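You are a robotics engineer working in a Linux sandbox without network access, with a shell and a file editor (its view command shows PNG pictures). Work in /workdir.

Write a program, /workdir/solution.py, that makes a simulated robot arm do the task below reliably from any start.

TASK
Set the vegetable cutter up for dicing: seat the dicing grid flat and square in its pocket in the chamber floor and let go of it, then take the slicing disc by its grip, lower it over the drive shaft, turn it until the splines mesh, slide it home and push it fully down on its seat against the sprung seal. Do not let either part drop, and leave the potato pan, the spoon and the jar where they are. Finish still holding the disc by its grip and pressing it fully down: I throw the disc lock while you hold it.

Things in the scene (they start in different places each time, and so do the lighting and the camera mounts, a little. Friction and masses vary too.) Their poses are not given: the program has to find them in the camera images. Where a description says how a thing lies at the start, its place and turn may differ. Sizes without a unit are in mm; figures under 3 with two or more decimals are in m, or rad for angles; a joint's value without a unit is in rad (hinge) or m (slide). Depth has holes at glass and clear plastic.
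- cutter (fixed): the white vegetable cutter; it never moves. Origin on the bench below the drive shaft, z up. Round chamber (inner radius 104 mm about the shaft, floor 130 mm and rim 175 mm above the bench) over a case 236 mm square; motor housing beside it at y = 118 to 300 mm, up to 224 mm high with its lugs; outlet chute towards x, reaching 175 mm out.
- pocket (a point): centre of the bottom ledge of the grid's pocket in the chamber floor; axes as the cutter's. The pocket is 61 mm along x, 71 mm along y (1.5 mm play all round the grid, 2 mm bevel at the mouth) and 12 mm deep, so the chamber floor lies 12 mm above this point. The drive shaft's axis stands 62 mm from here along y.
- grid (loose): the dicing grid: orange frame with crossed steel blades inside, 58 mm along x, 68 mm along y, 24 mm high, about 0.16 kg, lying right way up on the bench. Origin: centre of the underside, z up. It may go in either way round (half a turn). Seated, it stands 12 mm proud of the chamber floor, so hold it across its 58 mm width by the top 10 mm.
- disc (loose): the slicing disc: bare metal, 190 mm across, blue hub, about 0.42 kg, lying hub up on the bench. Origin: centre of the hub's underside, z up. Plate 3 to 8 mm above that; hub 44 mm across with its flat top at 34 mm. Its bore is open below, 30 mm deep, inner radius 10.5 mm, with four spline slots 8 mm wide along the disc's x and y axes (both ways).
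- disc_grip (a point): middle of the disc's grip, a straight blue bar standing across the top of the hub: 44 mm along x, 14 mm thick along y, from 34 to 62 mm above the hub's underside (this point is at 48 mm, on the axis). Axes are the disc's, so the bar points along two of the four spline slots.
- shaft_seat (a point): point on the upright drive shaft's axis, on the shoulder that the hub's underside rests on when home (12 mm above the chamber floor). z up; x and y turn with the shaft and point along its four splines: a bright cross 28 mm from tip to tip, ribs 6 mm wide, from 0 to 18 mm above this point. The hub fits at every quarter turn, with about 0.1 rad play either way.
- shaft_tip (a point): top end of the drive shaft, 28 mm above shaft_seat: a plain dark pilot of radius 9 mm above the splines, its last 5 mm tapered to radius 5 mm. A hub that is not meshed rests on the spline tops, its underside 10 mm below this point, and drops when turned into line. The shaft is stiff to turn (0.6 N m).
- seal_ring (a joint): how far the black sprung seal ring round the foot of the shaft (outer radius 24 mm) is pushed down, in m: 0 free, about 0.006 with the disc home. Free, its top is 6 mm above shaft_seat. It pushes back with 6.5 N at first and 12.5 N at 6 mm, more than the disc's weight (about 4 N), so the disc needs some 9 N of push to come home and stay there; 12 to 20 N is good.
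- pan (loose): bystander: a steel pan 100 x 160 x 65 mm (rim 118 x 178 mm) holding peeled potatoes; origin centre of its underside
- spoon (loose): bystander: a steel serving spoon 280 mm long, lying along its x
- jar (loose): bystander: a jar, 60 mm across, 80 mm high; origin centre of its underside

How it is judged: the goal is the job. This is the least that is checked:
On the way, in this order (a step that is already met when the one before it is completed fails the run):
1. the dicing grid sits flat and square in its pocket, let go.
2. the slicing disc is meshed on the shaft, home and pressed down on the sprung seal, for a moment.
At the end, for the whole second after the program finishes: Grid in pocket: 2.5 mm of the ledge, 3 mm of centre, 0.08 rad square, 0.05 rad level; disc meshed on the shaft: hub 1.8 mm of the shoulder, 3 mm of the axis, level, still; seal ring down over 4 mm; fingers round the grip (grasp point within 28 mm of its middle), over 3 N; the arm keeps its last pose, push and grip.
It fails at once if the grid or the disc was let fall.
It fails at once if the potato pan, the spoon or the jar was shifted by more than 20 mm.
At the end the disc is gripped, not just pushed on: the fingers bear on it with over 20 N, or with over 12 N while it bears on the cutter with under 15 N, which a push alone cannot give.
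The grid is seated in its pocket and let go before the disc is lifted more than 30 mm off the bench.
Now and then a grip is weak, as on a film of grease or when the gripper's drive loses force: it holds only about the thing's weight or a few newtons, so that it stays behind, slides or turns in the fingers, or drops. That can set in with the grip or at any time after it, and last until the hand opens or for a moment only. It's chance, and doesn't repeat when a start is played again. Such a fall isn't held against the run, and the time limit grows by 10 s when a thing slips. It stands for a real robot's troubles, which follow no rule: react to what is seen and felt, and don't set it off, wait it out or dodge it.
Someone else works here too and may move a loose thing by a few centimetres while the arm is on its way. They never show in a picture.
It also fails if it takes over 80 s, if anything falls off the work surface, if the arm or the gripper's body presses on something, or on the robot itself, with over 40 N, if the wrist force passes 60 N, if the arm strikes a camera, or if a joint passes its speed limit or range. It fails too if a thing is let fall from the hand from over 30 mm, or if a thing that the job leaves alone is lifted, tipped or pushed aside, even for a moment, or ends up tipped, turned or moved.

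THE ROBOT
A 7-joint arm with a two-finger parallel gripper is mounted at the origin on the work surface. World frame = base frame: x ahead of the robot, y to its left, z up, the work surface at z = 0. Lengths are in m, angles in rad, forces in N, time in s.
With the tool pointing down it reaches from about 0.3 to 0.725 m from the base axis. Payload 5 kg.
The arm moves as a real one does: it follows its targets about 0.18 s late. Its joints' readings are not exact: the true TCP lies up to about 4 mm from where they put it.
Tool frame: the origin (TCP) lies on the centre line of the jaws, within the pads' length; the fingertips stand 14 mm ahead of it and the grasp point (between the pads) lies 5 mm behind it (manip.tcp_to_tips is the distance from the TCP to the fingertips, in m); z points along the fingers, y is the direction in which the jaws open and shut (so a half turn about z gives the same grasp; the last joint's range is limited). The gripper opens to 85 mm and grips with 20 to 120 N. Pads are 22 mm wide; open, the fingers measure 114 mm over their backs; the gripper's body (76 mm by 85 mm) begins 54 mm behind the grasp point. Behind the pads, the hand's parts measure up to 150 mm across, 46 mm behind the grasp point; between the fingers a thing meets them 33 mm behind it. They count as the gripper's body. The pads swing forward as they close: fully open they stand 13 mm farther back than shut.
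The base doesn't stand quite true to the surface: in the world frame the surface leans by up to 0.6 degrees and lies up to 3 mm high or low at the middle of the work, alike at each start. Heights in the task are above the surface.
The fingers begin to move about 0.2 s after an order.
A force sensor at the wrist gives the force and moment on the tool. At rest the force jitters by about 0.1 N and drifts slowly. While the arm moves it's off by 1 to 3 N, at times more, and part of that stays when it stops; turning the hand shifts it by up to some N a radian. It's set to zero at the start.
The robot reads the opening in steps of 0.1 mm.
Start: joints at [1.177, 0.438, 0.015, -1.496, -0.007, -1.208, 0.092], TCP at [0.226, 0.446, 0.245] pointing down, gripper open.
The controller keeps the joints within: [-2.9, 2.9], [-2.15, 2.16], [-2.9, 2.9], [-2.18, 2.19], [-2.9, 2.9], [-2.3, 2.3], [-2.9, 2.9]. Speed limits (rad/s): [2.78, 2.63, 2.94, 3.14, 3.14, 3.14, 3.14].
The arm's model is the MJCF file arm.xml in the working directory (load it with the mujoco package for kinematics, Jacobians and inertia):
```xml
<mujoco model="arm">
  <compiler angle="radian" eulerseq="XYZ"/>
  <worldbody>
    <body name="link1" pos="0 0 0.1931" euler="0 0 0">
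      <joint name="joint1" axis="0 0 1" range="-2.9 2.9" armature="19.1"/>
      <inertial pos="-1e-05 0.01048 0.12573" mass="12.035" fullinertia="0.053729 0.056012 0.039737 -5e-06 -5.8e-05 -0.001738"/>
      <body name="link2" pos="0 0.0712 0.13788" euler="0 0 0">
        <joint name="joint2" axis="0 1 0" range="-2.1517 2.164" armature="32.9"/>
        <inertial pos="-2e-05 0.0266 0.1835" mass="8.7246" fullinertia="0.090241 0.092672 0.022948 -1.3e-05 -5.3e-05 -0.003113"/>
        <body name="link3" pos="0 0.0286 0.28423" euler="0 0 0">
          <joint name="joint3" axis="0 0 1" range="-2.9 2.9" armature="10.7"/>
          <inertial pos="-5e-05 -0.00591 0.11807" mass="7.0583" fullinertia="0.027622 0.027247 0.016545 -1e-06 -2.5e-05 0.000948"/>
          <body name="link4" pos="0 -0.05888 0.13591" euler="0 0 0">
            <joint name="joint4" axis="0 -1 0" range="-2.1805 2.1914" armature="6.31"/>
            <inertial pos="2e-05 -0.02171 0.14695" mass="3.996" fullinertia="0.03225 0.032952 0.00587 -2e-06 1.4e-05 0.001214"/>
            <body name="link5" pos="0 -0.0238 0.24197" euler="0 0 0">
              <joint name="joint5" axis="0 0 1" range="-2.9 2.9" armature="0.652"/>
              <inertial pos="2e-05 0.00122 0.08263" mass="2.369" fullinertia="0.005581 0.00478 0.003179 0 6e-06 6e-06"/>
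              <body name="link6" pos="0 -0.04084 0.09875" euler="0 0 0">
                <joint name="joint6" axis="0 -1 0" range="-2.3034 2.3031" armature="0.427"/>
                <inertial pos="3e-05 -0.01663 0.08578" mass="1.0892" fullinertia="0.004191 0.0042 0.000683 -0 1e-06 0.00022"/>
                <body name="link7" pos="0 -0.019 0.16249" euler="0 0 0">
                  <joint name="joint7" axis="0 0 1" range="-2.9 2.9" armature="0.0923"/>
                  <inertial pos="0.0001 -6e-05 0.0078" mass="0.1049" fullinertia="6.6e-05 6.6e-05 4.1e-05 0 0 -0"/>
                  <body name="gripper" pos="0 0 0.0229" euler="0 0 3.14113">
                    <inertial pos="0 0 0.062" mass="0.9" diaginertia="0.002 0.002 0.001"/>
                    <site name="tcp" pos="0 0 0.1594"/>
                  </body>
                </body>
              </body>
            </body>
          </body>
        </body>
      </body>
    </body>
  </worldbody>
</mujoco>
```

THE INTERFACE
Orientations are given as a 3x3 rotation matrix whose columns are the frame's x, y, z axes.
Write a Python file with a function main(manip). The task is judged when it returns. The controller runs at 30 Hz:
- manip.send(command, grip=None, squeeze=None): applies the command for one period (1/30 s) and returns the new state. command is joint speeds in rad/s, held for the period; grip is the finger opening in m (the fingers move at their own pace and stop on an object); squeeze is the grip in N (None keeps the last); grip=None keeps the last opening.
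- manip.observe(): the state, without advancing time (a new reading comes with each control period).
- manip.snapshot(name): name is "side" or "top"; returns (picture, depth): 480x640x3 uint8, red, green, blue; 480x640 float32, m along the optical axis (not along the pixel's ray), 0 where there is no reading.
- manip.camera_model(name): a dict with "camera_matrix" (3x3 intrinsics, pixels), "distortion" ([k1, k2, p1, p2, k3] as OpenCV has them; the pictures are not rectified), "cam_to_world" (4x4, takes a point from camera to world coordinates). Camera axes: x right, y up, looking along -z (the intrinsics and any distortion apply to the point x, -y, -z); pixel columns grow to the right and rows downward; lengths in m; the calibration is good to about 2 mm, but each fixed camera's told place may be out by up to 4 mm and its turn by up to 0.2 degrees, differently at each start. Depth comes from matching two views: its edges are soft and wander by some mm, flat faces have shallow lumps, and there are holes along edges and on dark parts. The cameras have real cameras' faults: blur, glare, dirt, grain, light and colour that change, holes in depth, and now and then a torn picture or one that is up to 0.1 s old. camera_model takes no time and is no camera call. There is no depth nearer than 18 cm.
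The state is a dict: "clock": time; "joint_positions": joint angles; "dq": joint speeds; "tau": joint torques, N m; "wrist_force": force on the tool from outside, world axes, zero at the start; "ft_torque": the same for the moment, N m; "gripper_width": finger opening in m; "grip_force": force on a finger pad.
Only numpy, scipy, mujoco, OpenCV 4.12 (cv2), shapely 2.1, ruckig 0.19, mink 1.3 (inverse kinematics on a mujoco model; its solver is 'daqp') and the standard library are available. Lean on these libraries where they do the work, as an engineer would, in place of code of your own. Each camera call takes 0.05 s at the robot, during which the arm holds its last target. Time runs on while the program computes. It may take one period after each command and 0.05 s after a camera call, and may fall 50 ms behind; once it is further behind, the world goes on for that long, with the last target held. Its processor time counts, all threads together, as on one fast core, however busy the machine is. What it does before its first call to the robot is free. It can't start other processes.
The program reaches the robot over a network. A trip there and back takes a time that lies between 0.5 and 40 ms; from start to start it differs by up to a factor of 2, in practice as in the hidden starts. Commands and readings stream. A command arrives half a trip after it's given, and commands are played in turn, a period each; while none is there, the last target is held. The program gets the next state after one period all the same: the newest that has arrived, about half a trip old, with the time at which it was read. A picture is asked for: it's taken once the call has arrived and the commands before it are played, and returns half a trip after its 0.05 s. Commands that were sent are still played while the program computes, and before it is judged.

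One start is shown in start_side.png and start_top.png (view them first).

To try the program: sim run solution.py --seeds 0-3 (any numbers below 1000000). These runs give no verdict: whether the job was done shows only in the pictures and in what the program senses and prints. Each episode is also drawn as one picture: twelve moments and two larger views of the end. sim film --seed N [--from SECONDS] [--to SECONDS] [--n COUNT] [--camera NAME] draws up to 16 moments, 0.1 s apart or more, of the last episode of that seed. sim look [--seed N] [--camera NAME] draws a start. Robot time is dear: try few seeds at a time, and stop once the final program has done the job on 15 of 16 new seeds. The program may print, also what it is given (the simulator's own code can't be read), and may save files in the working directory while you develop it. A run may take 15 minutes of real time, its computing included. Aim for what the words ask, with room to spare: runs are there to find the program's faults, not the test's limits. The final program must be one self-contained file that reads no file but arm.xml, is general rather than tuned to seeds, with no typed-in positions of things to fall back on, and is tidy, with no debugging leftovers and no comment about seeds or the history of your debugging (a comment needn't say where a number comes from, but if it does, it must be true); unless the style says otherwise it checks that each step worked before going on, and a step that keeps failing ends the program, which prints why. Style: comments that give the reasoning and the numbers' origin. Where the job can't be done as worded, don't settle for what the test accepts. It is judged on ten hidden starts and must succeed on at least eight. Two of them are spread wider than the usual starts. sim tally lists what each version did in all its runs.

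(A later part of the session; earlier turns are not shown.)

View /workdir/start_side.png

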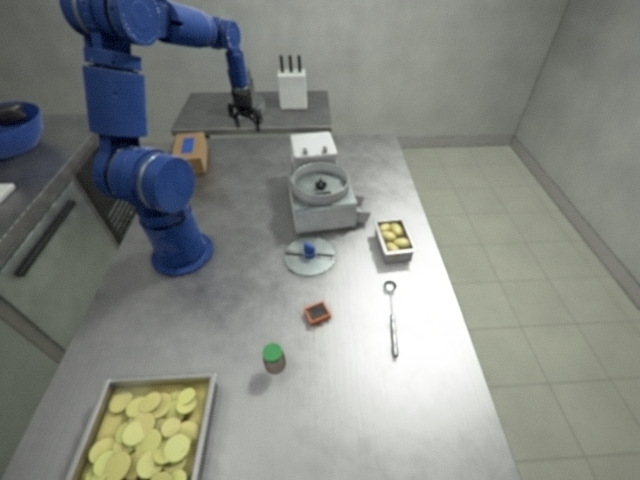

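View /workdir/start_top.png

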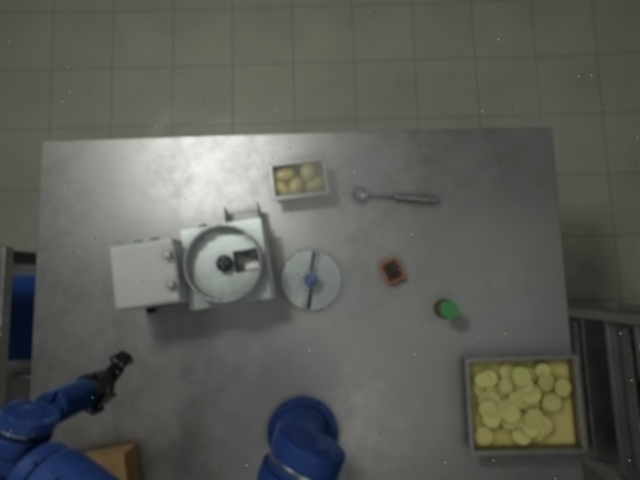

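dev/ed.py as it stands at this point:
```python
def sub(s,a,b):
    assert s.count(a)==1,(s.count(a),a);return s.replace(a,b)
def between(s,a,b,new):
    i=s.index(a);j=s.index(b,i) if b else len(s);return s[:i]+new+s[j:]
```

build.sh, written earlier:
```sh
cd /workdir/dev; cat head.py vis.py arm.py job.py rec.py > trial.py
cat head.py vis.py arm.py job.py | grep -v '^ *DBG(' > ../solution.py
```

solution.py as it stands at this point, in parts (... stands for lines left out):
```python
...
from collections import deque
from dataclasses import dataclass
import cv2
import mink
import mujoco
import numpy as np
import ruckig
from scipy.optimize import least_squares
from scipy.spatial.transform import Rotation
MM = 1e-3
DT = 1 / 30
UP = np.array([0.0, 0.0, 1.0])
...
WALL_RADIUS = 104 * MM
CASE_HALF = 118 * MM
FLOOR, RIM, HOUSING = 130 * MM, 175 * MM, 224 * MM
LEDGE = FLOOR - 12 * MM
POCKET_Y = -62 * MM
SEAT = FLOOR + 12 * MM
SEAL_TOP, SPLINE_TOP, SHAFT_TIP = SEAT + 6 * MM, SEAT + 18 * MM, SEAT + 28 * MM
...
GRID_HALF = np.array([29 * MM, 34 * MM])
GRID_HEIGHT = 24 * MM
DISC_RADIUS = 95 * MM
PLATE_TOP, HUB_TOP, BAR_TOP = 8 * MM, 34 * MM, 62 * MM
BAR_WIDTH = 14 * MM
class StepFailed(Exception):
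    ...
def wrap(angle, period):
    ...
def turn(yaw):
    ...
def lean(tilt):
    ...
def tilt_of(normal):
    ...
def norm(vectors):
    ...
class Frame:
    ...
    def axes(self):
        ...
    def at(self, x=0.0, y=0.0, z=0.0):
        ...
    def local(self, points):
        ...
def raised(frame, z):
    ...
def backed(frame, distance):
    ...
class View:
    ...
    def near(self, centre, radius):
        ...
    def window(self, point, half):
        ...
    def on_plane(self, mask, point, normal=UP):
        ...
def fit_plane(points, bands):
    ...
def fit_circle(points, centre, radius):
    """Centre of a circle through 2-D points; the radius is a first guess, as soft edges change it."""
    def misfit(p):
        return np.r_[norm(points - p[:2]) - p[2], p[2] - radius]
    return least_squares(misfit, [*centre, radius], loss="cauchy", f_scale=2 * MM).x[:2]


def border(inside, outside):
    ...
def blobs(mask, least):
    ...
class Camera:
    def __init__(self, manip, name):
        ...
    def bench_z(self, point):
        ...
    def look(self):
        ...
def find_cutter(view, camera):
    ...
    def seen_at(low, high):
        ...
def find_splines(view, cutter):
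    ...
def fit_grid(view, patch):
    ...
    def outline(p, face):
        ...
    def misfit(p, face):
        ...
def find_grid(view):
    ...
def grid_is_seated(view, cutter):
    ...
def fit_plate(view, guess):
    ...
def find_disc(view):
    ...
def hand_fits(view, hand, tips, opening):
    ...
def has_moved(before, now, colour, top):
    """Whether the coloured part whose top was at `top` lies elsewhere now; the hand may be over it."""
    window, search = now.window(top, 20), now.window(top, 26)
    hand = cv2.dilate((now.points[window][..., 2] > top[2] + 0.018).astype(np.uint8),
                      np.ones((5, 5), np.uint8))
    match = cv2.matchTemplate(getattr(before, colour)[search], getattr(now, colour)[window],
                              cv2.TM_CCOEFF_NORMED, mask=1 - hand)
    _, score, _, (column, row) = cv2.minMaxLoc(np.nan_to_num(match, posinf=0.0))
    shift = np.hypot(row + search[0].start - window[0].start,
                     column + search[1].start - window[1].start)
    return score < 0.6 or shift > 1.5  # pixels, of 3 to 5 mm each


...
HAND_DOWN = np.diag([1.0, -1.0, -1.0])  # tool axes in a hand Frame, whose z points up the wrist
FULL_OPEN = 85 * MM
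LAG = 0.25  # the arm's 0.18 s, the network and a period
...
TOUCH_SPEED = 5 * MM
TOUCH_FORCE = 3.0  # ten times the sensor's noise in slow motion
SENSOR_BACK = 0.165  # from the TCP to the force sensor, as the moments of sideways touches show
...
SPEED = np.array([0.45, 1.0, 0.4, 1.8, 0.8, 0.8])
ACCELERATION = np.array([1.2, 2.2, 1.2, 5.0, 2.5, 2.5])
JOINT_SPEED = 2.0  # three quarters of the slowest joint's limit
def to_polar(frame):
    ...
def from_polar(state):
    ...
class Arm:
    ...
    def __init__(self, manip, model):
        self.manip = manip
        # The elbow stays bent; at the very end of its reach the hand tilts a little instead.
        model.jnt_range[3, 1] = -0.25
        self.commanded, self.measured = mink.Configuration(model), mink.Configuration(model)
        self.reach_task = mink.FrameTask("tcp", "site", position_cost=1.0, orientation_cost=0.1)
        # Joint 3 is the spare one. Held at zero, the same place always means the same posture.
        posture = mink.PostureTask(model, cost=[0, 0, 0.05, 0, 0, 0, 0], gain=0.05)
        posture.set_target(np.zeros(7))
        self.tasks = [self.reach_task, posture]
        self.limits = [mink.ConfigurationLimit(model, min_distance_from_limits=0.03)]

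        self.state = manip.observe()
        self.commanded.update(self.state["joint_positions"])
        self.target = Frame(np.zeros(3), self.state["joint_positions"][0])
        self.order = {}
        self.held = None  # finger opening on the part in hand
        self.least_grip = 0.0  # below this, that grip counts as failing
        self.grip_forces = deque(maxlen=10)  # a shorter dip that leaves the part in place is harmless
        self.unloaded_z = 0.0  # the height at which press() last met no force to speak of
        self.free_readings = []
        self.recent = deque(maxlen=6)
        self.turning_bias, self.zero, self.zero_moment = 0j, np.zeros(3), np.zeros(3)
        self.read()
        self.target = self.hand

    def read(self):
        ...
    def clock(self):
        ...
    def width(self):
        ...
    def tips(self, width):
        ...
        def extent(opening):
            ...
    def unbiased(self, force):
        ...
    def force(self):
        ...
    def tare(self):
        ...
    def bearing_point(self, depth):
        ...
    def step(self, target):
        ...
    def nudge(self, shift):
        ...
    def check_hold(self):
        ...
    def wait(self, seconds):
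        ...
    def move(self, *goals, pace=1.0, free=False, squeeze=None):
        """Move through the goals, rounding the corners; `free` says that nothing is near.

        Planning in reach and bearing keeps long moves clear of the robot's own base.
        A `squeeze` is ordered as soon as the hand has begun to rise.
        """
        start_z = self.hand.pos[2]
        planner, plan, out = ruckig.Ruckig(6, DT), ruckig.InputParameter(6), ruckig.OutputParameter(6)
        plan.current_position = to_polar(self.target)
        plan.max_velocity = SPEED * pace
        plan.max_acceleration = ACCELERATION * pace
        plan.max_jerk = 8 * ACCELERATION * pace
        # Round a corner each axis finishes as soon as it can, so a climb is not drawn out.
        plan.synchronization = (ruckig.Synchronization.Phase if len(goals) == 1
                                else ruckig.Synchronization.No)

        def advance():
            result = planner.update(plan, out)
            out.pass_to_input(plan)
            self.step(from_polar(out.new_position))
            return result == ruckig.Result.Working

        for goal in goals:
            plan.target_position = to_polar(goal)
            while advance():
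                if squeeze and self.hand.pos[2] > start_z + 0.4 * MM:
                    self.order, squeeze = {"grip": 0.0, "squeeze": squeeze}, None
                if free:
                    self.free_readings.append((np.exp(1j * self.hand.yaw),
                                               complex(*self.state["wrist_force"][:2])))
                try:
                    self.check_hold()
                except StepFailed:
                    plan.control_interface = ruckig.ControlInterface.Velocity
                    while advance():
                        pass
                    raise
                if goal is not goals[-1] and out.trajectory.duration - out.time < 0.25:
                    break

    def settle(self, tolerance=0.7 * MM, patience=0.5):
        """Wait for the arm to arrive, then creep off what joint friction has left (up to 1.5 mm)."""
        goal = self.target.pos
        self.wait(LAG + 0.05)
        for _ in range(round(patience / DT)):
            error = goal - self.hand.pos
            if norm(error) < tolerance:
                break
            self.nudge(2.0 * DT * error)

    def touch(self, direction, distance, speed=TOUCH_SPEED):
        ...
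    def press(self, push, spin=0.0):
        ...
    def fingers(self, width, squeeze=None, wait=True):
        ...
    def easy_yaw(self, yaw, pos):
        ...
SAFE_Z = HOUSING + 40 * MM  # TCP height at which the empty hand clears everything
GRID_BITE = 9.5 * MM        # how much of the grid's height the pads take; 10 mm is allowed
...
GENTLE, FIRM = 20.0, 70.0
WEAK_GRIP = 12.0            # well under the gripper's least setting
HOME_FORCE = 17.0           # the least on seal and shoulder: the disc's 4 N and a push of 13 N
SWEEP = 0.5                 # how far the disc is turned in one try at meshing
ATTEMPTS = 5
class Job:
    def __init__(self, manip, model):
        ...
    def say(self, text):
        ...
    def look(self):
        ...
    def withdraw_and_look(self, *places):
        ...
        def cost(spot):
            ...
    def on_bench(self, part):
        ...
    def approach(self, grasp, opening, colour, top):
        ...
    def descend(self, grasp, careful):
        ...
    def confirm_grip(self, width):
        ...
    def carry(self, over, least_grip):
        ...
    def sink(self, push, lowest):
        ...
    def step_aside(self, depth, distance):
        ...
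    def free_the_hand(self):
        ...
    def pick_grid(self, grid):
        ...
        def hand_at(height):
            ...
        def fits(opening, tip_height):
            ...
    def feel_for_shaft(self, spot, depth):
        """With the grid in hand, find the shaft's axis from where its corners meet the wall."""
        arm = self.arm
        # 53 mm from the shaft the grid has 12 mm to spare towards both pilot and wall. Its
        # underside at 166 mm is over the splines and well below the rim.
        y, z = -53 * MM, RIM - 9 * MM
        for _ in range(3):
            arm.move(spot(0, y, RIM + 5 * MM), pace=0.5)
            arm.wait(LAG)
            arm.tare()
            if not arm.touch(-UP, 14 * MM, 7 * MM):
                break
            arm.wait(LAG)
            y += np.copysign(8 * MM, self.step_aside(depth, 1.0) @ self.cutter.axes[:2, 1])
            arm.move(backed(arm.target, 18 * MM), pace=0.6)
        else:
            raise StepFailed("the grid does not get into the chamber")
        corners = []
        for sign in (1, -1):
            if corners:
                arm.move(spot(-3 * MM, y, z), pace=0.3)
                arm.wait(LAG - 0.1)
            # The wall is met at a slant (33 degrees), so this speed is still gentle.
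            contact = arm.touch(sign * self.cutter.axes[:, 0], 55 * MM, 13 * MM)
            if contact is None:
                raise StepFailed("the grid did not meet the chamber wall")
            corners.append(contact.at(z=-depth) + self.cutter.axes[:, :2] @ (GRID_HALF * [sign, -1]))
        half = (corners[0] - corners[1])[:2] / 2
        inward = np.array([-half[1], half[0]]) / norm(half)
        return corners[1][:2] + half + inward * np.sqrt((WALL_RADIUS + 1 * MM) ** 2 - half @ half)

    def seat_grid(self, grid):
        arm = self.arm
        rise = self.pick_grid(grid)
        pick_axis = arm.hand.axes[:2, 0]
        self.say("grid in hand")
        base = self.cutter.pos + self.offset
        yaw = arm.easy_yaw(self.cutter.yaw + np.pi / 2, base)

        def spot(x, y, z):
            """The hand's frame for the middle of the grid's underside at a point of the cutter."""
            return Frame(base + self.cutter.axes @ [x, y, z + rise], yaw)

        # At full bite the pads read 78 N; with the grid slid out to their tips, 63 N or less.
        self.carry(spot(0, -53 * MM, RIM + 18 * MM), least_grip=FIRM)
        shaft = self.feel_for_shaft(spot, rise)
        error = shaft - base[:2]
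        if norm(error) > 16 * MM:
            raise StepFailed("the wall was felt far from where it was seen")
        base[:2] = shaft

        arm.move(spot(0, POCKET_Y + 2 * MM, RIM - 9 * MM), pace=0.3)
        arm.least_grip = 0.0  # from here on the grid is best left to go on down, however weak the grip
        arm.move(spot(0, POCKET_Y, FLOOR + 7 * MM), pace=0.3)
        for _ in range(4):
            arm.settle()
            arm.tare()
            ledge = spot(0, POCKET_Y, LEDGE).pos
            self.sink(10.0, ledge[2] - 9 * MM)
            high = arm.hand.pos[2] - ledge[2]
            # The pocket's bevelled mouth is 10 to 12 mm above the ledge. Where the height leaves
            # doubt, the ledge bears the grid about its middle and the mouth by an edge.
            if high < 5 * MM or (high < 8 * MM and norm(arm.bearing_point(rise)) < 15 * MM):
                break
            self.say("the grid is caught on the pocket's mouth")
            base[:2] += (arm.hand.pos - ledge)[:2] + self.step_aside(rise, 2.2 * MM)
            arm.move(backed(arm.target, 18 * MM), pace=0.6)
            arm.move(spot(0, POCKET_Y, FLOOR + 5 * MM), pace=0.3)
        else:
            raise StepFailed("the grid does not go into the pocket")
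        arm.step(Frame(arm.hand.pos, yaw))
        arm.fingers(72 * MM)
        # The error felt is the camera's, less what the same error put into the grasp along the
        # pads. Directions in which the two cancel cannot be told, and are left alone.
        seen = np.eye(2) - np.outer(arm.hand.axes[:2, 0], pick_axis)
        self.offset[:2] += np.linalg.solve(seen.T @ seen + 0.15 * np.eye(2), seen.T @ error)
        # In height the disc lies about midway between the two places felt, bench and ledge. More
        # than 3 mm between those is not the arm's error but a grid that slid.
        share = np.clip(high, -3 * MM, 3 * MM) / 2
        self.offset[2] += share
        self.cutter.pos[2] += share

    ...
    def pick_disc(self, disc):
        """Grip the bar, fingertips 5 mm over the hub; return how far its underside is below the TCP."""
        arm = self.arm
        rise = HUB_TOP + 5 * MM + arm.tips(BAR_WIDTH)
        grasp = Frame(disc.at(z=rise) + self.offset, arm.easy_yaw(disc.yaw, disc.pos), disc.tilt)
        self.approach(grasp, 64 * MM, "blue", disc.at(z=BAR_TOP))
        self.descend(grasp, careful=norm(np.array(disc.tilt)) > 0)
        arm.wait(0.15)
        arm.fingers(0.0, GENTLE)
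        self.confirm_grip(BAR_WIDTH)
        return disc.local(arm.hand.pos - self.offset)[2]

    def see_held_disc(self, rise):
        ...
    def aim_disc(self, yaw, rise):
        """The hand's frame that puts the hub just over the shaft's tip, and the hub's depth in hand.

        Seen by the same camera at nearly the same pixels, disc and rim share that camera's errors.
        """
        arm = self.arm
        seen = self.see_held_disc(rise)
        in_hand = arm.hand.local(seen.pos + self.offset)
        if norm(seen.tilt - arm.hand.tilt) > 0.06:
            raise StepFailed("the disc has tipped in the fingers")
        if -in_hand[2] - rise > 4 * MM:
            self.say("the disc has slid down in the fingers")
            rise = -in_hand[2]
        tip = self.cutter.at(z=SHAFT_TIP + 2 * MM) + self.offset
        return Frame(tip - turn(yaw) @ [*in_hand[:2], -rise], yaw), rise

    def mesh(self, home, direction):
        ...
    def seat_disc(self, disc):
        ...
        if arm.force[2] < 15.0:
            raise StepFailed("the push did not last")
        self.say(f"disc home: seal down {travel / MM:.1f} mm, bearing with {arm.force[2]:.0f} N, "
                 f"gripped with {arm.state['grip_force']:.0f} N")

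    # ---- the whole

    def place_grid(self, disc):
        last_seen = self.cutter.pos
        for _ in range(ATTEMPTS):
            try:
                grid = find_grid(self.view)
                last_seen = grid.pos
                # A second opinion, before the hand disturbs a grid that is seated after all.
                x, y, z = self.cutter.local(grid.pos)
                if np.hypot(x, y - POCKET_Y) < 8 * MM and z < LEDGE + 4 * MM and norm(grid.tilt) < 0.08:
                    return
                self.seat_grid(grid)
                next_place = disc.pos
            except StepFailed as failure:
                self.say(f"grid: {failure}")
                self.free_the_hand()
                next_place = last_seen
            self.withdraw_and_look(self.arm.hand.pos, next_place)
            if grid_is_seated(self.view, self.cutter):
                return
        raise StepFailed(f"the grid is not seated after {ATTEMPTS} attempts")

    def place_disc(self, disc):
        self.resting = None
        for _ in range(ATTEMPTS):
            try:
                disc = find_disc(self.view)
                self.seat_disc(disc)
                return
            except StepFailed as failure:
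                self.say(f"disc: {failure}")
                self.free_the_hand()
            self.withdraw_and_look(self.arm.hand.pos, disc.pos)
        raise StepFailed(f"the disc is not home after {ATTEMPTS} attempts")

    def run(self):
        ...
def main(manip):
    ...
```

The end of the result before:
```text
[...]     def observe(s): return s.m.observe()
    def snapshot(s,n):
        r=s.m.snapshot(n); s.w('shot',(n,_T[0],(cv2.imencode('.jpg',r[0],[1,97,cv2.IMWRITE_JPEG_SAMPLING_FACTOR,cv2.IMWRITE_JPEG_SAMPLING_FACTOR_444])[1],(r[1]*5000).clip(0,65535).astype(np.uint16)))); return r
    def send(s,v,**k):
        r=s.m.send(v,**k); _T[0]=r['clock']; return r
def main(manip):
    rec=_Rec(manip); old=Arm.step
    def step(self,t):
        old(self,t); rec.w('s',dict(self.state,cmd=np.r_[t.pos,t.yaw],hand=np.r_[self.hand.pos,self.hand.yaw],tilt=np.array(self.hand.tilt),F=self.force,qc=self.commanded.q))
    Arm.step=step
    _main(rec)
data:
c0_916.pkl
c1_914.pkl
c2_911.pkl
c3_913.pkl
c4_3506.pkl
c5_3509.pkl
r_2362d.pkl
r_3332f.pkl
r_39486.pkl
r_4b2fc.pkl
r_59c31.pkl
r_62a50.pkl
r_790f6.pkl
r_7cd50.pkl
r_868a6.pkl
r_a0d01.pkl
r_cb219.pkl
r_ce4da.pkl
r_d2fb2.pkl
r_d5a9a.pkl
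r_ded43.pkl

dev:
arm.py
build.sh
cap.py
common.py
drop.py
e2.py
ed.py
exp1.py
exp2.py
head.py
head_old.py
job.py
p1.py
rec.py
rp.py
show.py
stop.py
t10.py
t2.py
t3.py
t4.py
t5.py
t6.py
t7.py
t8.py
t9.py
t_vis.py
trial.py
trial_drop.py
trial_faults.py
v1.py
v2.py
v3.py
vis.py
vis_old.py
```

```bash
cd /workdir/dev && grep -n "DBG" *.py | grep -E "^(vis|arm|job|head)\.py" | head -40; sed -n 10,50p job.py; grep -n "def run" -A12 job.py
```

```text
job.py:96:        DBG("closed", arm.width * 1e3, arm.state["grip_force"], arm.force)
job.py:110:        DBG("lifted", arm.width * 1e3, arm.state["grip_force"], arm.force)
job.py:135:        DBG("bearing", self.cutter.axes[:2, :2].T @ bearing * 1e3, self.arm.force)
job.py:182:            DBG("opening", opening * 1e3, roomy)
job.py:194:                DBG("zoff", self.offset[2] * 1e3)
job.py:237:            DBG("wall", self.cutter.local(contact.pos - self.offset) * 1e3, arm.force)
job.py:256:        DBG("carried", arm.width * 1e3, arm.state["grip_force"])
job.py:259:        DBG("shaft error", error * 1e3)
job.py:271:            DBG("pre", self.cutter.axes.T @ (arm.hand.pos - ledge) * 1e3)
job.py:274:            DBG("post", self.cutter.axes.T @ (arm.hand.pos - ledge) * 1e3, arm.force)
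job.py:296:        DBG("offset", self.offset * 1e3)
job.py:328:        DBG("in hand", in_hand * 1e3, rise * 1e3, seen.tilt, arm.hand.tilt, arm.width * 1e3, arm.state["grip_force"])
job.py:395:            DBG("no mesh", arm.force, (arm.hand.pos[2] - home) * 1e3, arm.target.yaw - yaw)
job.py:414:        DBG("home", (arm.hand.pos[2] - home) * 1e3, arm.force, arm.state["grip_force"], seen * 1e3)
job.py:417:        DBG("travel", travel * 1e3)
job.py:433:                DBG("grid", self.cutter.local(grid.pos) * 1e3, grid.tilt)
job.py:454:                DBG("disc", self.cutter.local(disc.pos) * 1e3, disc.tilt)
job.py:465:        DBG("cutter", self.cutter.pos, round(self.cutter.yaw, 2), "disc", disc.pos)
vis.py:222:            DBG('misfit', round(misfit, 2))
vis.py:243:    DBG("seated?", np.array(sides), np.array(ends) * 1e3, floor * 1e3)
vis.py:314:    DBG("match", round(score, 2), shift)
SWEEP = 0.5                 # how far the disc is turned in one try at meshing
ATTEMPTS = 5


class Job:
    def __init__(self, manip, model):
        self.top, self.side = Camera(manip, "top"), Camera(manip, "side")
        self.arm = Arm(manip, model)
        self.look()
        self.cutter = find_cutter(self.view, self.top)
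        # What to add to a point seen by the top camera to get the arm's reading there.
        # To begin with, the bench's height is taken as the mean of what the two cameras say.
        self.offset = UP * (self.side.bench_z(self.cutter.pos) - self.cutter.pos[2]) / 2
        self.splines = find_splines(self.view, self.cutter)
        self.doubted = None  # where the side camera last said that a part no longer was
        self.bench_felt = False
        self.resting = None  # the hand's frame with the part in it standing on the bench
        self.engaged = False  # whether the part in hand is down in its place and can be left there

    def say(self, text):
        print(f"{self.arm.clock:5.1f} s  {text}")

    # ---- looking, fetching and putting down

    def look(self):
        self.view, self.side_view = self.top.look(), self.side.look()

    def withdraw_and_look(self, *places):
        """Draw the hand in until it hides none of `places` from the top camera, and look."""
        arm = self.arm
        here = to_polar(arm.target)
        spots = [from_polar([0.31, bearing, 0.30, bearing + here[3] - here[1], 0, 0])
                 for bearing in np.linspace(-1.1, 1.1, 23)]

        def cost(spot):
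            eye = self.top.origin
            hidden = (eye + (spot.pos - eye) * eye[2] / (eye[2] - spot.pos[2]))[:2]
            gap = min(norm(hidden - place[:2]) for place in places)
            return abs(to_polar(spot)[1] - here[1]) + 50 * max(0.23 - gap, 0.0)

        arm.move(raised(arm.target, max(here[2], SAFE_Z - 0.02)), min(spots, key=cost), free=True)
463:    def run(self):
464-        disc = find_disc(self.view)
465-        DBG("cutter", self.cutter.pos, round(self.cutter.yaw, 2), "disc", disc.pos)
466-        self.place_grid(disc)
467-        self.say("grid seated and let go")
468-        self.place_disc(disc)
469-        self.say("holding it down: ready for the lock")
470-
471-
472-def main(manip):
473-    cv2.setNumThreads(1)  # processor time counts, and idle threads would add to it
474-    model = mujoco.MjModel.from_xml_path("arm.xml")
475-    try:
```

```bash
cd /workdir/dev && cat > /tmp/e.py <<'EOF'
import sys; sys.path.insert(0,'/workdir/dev')
from ed import *
s=open('job.py').read()
s=sub(s,'''        self.look()
        self.cutter = find_cutter(self.view, self.top)
''','''        self.cutter, self.disc = self.survey()
''')
s=sub(s,'''        self.view, self.side_view = self.top.look(), self.side.look()
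''','''        self.view, self.side_view = self.top.look(), self.side.look()

    def survey(self):
        """The frames of the cutter and the disc; a second look is taken from another arm pose."""
        self.look()
        try:
            return find_cutter(self.view, self.top), find_disc(self.view)
        except StepFailed as failure:
            self.say(f"first look: {failure}")
        self.withdraw_and_look()
        return find_cutter(self.view, self.top), find_disc(self.view)
''')
s=sub(s,"gap = min(norm(hidden - place[:2]) for place in places)","gap = min((norm(hidden - place[:2]) for place in places), default=np.inf)")
s=sub(s,"def place_grid(self, disc):","def place_grid(self):")
s=sub(s,"next_place = disc.pos","next_place = self.disc.pos")
s=sub(s,"def place_disc(self, disc):","def place_disc(self):")
s=sub(s,"""                disc = find_disc(self.view)
                DBG("disc", self.cutter.local(disc.pos) * 1e3, disc.tilt)
                self.seat_disc(disc)""","""                self.disc = find_disc(self.view)
                DBG("disc", self.cutter.local(self.disc.pos) * 1e3, self.disc.tilt)
                self.seat_disc(self.disc)""")
s=sub(s,"self.withdraw_and_look(self.arm.hand.pos, disc.pos)","self.withdraw_and_look(self.arm.hand.pos, self.disc.pos)")
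s=sub(s,'''        disc = find_disc(self.view)
        DBG("cutter", self.cutter.pos, round(self.cutter.yaw, 2), "disc", disc.pos)
        self.place_grid(disc)''','''        DBG("cutter", self.cutter.pos, round(self.cutter.yaw, 2), "disc", self.disc.pos)
        self.place_grid()''')
s=sub(s,"self.place_disc(disc)","self.place_disc()")
s=sub(s,'''            corners.append(contact.at(z=-depth) + self.cutter.axes[:, :2] @ (GRID_HALF * [sign, -1]))''',
'''            corner = self.cutter.axes[:, :2] @ (GRID_HALF * [sign, -1])
            corners.append(contact.at(z=-depth) + corner)''')
s=sub(s,"arm.least_grip = 0.0  # from here on the grid is best left to go on down, however weak the grip",
"arm.least_grip = 0.0  # from here the grid had best go on down, however weak the grip")
s=sub(s,'"""Grip the bar, fingertips 5 mm over the hub; return how far its underside is below the TCP."""',
'"""Grip the bar, fingertips 5 mm over the hub; return the hub\'s depth below the TCP."""')
s=sub(s,'"""The hand\'s frame that puts the hub just over the shaft\'s tip, and the hub\'s depth in hand.',
'"""The hand\'s frame that puts the hub just over the shaft\'s tip, and the hub\'s depth.')
s=sub(s,'''                if np.hypot(x, y - POCKET_Y) < 8 * MM and z < LEDGE + 4 * MM and norm(grid.tilt) < 0.08:
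''','''                in_pocket = np.hypot(x, y - POCKET_Y) < 8 * MM and z < LEDGE + 4 * MM
                if in_pocket and norm(grid.tilt) < 0.08:
''')
open('job.py','w').write(s)
s=open('vis.py').read()
s=sub(s,'"""Centre of a circle through 2-D points; the radius is a first guess, as soft edges change it."""',
'"""Centre of a circle through 2-D points; the radius is a guess, as soft edges change it."""')
s=sub(s,'"""Whether the coloured part whose top was at `top` lies elsewhere now; the hand may be over it."""',
'"""Whether the part whose top was at `top` lies elsewhere now; the hand may be over it."""')
open('vis.py','w').write(s)
s=open('arm.py').read()
s=sub(s,"# a shorter dip that leaves the part in place is harmless","# a shorter dip in the force does no harm")
s=sub(s,'''        planner, plan, out = ruckig.Ruckig(6, DT), ruckig.InputParameter(6), ruckig.OutputParameter(6)
''','''        planner = ruckig.Ruckig(6, DT)
        plan, out = ruckig.InputParameter(6), ruckig.OutputParameter(6)
''')
s=sub(s,'"""Wait for the arm to arrive, then creep off what joint friction has left (up to 1.5 mm)."""',
'"""Wait for the arm to arrive, then creep off what joint friction left (up to 1.5 mm)."""')
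open('arm.py','w').write(s)
EOF
python /tmp/e.py && sh build.sh && cd .. && awk 'length>100{print FILENAME": "FNR": "length}' solution.py; python -m pyflakes solution.py; python -c "import solution" && time sim run solution.py --seeds 100-103
```

```text
seed 100: ran (44.11 s, 1.51 s of it while the program computed)
  peaks (forces smoothed over 0.04 s; joint_speed as a share of its limit): {'wrist_N': 23.02, 'joint_speed': 0.63}
  printed:
     10.0 s  grid in hand
     24.9 s  grid seated and let go
     29.5 s  disc in hand
     39.4 s  splines meshed after turning 0.30 rad
     42.8 s  disc home: seal down 6.1 mm, bearing with 22 N, gripped with 77 N
     42.8 s  holding it down: ready for the lock
seed 101: ran (65.03 s, 1.57 s of it while the program computed)
  peaks (forces smoothed over 0.04 s; joint_speed as a share of its limit): {'wrist_N': 24.74, 'joint_speed': 0.54}
  printed:
      9.5 s  grid in hand
     28.2 s  grid seated and let go
     32.7 s  disc in hand
     42.7 s  splines meshed after turning 0.31 rad
     46.6 s  disc: the disc stopped short of its seat
     52.4 s  disc in hand
     60.2 s  splines meshed after turning 0.00 rad
     63.7 s  disc home: seal down 6.0 mm, bearing with 20 N, gripped with 72 N
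     63.7 s  holding it down: ready for the lock
seed 102: ran (51.6 s, 1.48 s of it while the program computed)
  peaks (forces smoothed over 0.04 s; joint_speed as a share of its limit): {'wrist_N': 23.12, 'joint_speed': 0.49}; upsets: ['grid was moved 26 mm at 3.6 s']
  printed:
      4.3 s  grid: the part has been moved
     13.8 s  grid in hand
     31.4 s  grid seated and let go
     36.3 s  disc in hand
     46.0 s  splines meshed after turning 0.20 rad
     50.3 s  disc home: seal down 6.1 mm, bearing with 22 N, gripped with 77 N
     50.3 s  holding it down: ready for the lock
seed 103: ran (60.69 s, 1.81 s of it while the program computed)
  peaks (forces smoothed over 0.04 s; joint_speed as a share of its limit): {'wrist_N': 22.39, 'joint_speed': 0.62}; upsets: ['grid was moved 18 mm at 4.2 s']
  printed:
      5.0 s  grid: the part has been moved
     14.9 s  grid in hand
     15.5 s  grid: the grip has gone weak
     15.6 s  while putting it down: the part slipped out of the fingers
     22.6 s  grid in hand
     41.6 s  grid seated and let go
     46.4 s  disc in hand
     55.7 s  splines meshed after turning 0.07 rad
     59.4 s  disc home: seal down 6.2 mm, bearing with 22 N, gripped with 77 N
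     59.4 s  holding it down: ready for the lock
seed 100 drawn, picture: /workdir/pics/film_44_100.png
seed 101 drawn, picture: /workdir/pics/film_44_101.png
seed 102 drawn, picture: /workdir/pics/film_44_102.png
seed 103 drawn, picture: /workdir/pics/film_44_103.png
4 run

real	2m35.509s
user	0m0.042s
sys	0m0.004s
```

View /workdir/pics/film_44_101.png

```bash
cd /workdir && sim run dev/trial.py --seeds 101
```

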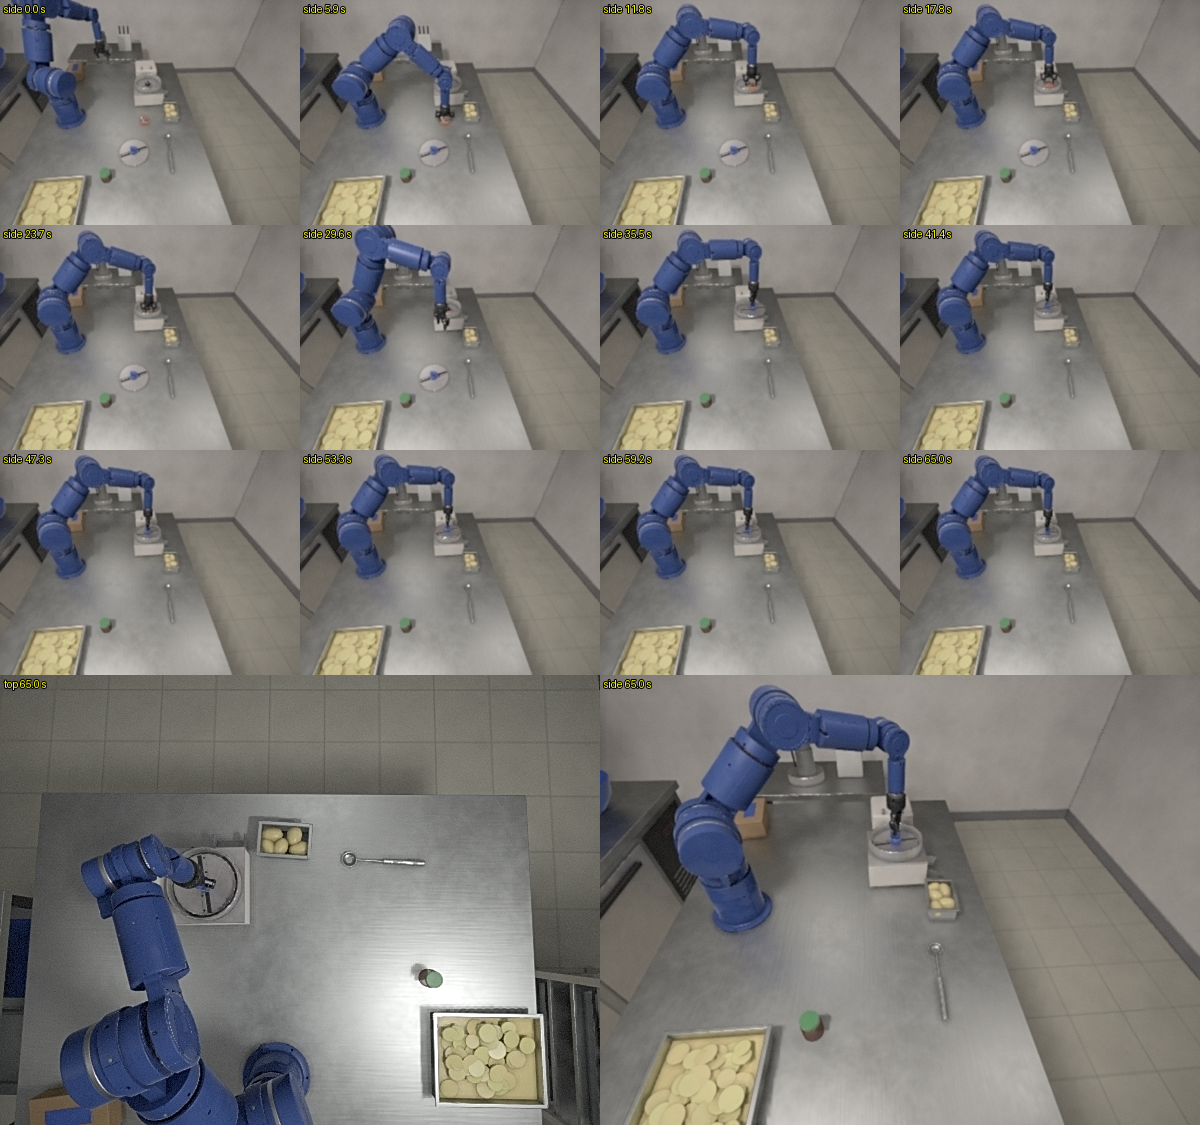

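```text
seed 101: ran (45.69 s, 0.47 s of it while the program computed)
  peaks (forces smoothed over 0.04 s; joint_speed as a share of its limit): {'wrist_N': 20.62, 'joint_speed': 0.54}
  printed:
    log 2cf31
         [0.0] cutter [ 0.6   0.22 -0.  ] 0.02 disc [ 0.48 -0.33  0.  ]
         [0.0] misfit 0.1
         [0.0] grid [ -48.14 -285.54   -0.36] [ 0.   -0.03]
         [0.0] opening 85.0 [0.085, 0.078]
         [3.6] match 1.0 0.0
         [7.1] zoff -2.2191798398221008
         [8.5] closed 57.465999999999994 20.467700958251953 [-1.44 -0.06  4.68]
      8.5 s  grid in hand
         [9.3] lifted 55.696 78.65791082382202 [-0.21  0.15 -2.03]
         [11.0] carried 55.696 78.69187116622925
         [16.1] wall [ 27.45 -52.63 191.13] [-3.35  3.43  0.22]
         [19.4] wall [-30.56 -53.46 191.24] [ 3.02  3.06 -0.5 ]
         [19.4] shaft error [-2.17  0.44]
         [21.2] pre [ 0.43  0.18 19.51]
         [24.7] post [ 0.41 -0.43  0.9 ] [-3.61  0.18 13.54]
         [25.2] offset [-1.9  -0.04 -1.77]
         [27.0] seated? [0.22 0.27 0.3  0.11] [6.39 8.85 4.77 7.41] 130.44835
     27.0 s  grid seated and let go
         [27.0] disc [-139.15 -549.24    3.14] [-0.01 -0.01]
         [29.7] match 1.0 0.0
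         [31.5] closed 13.569999999999999 21.69901192188263 [1.02 2.28 8.62]
     31.5 s  disc in hand
         [32.4] lifted 12.39 74.03512358665466 [-0.08 -0.2  -4.37]
         [35.2] in hand [  0.52  -0.78 -53.43] 53.153198594247264 [-0. -0.] [ 0. -0.] 12.39 74.10387396812439
     40.7 s  splines meshed after turning 0.09 rad
         [44.4] home -0.02360181287133778 [-4.68  5.13 20.33] 77.03941583633423 [  0.15   0.61 141.95]
         [44.4] travel 6.067028280589332
     44.4 s  disc home: seal down 6.1 mm, bearing with 20 N, gripped with 77 N
     44.4 s  holding it down: ready for the lock
seed 101 drawn, picture: /workdir/pics/film_45_101.png
1 run
```

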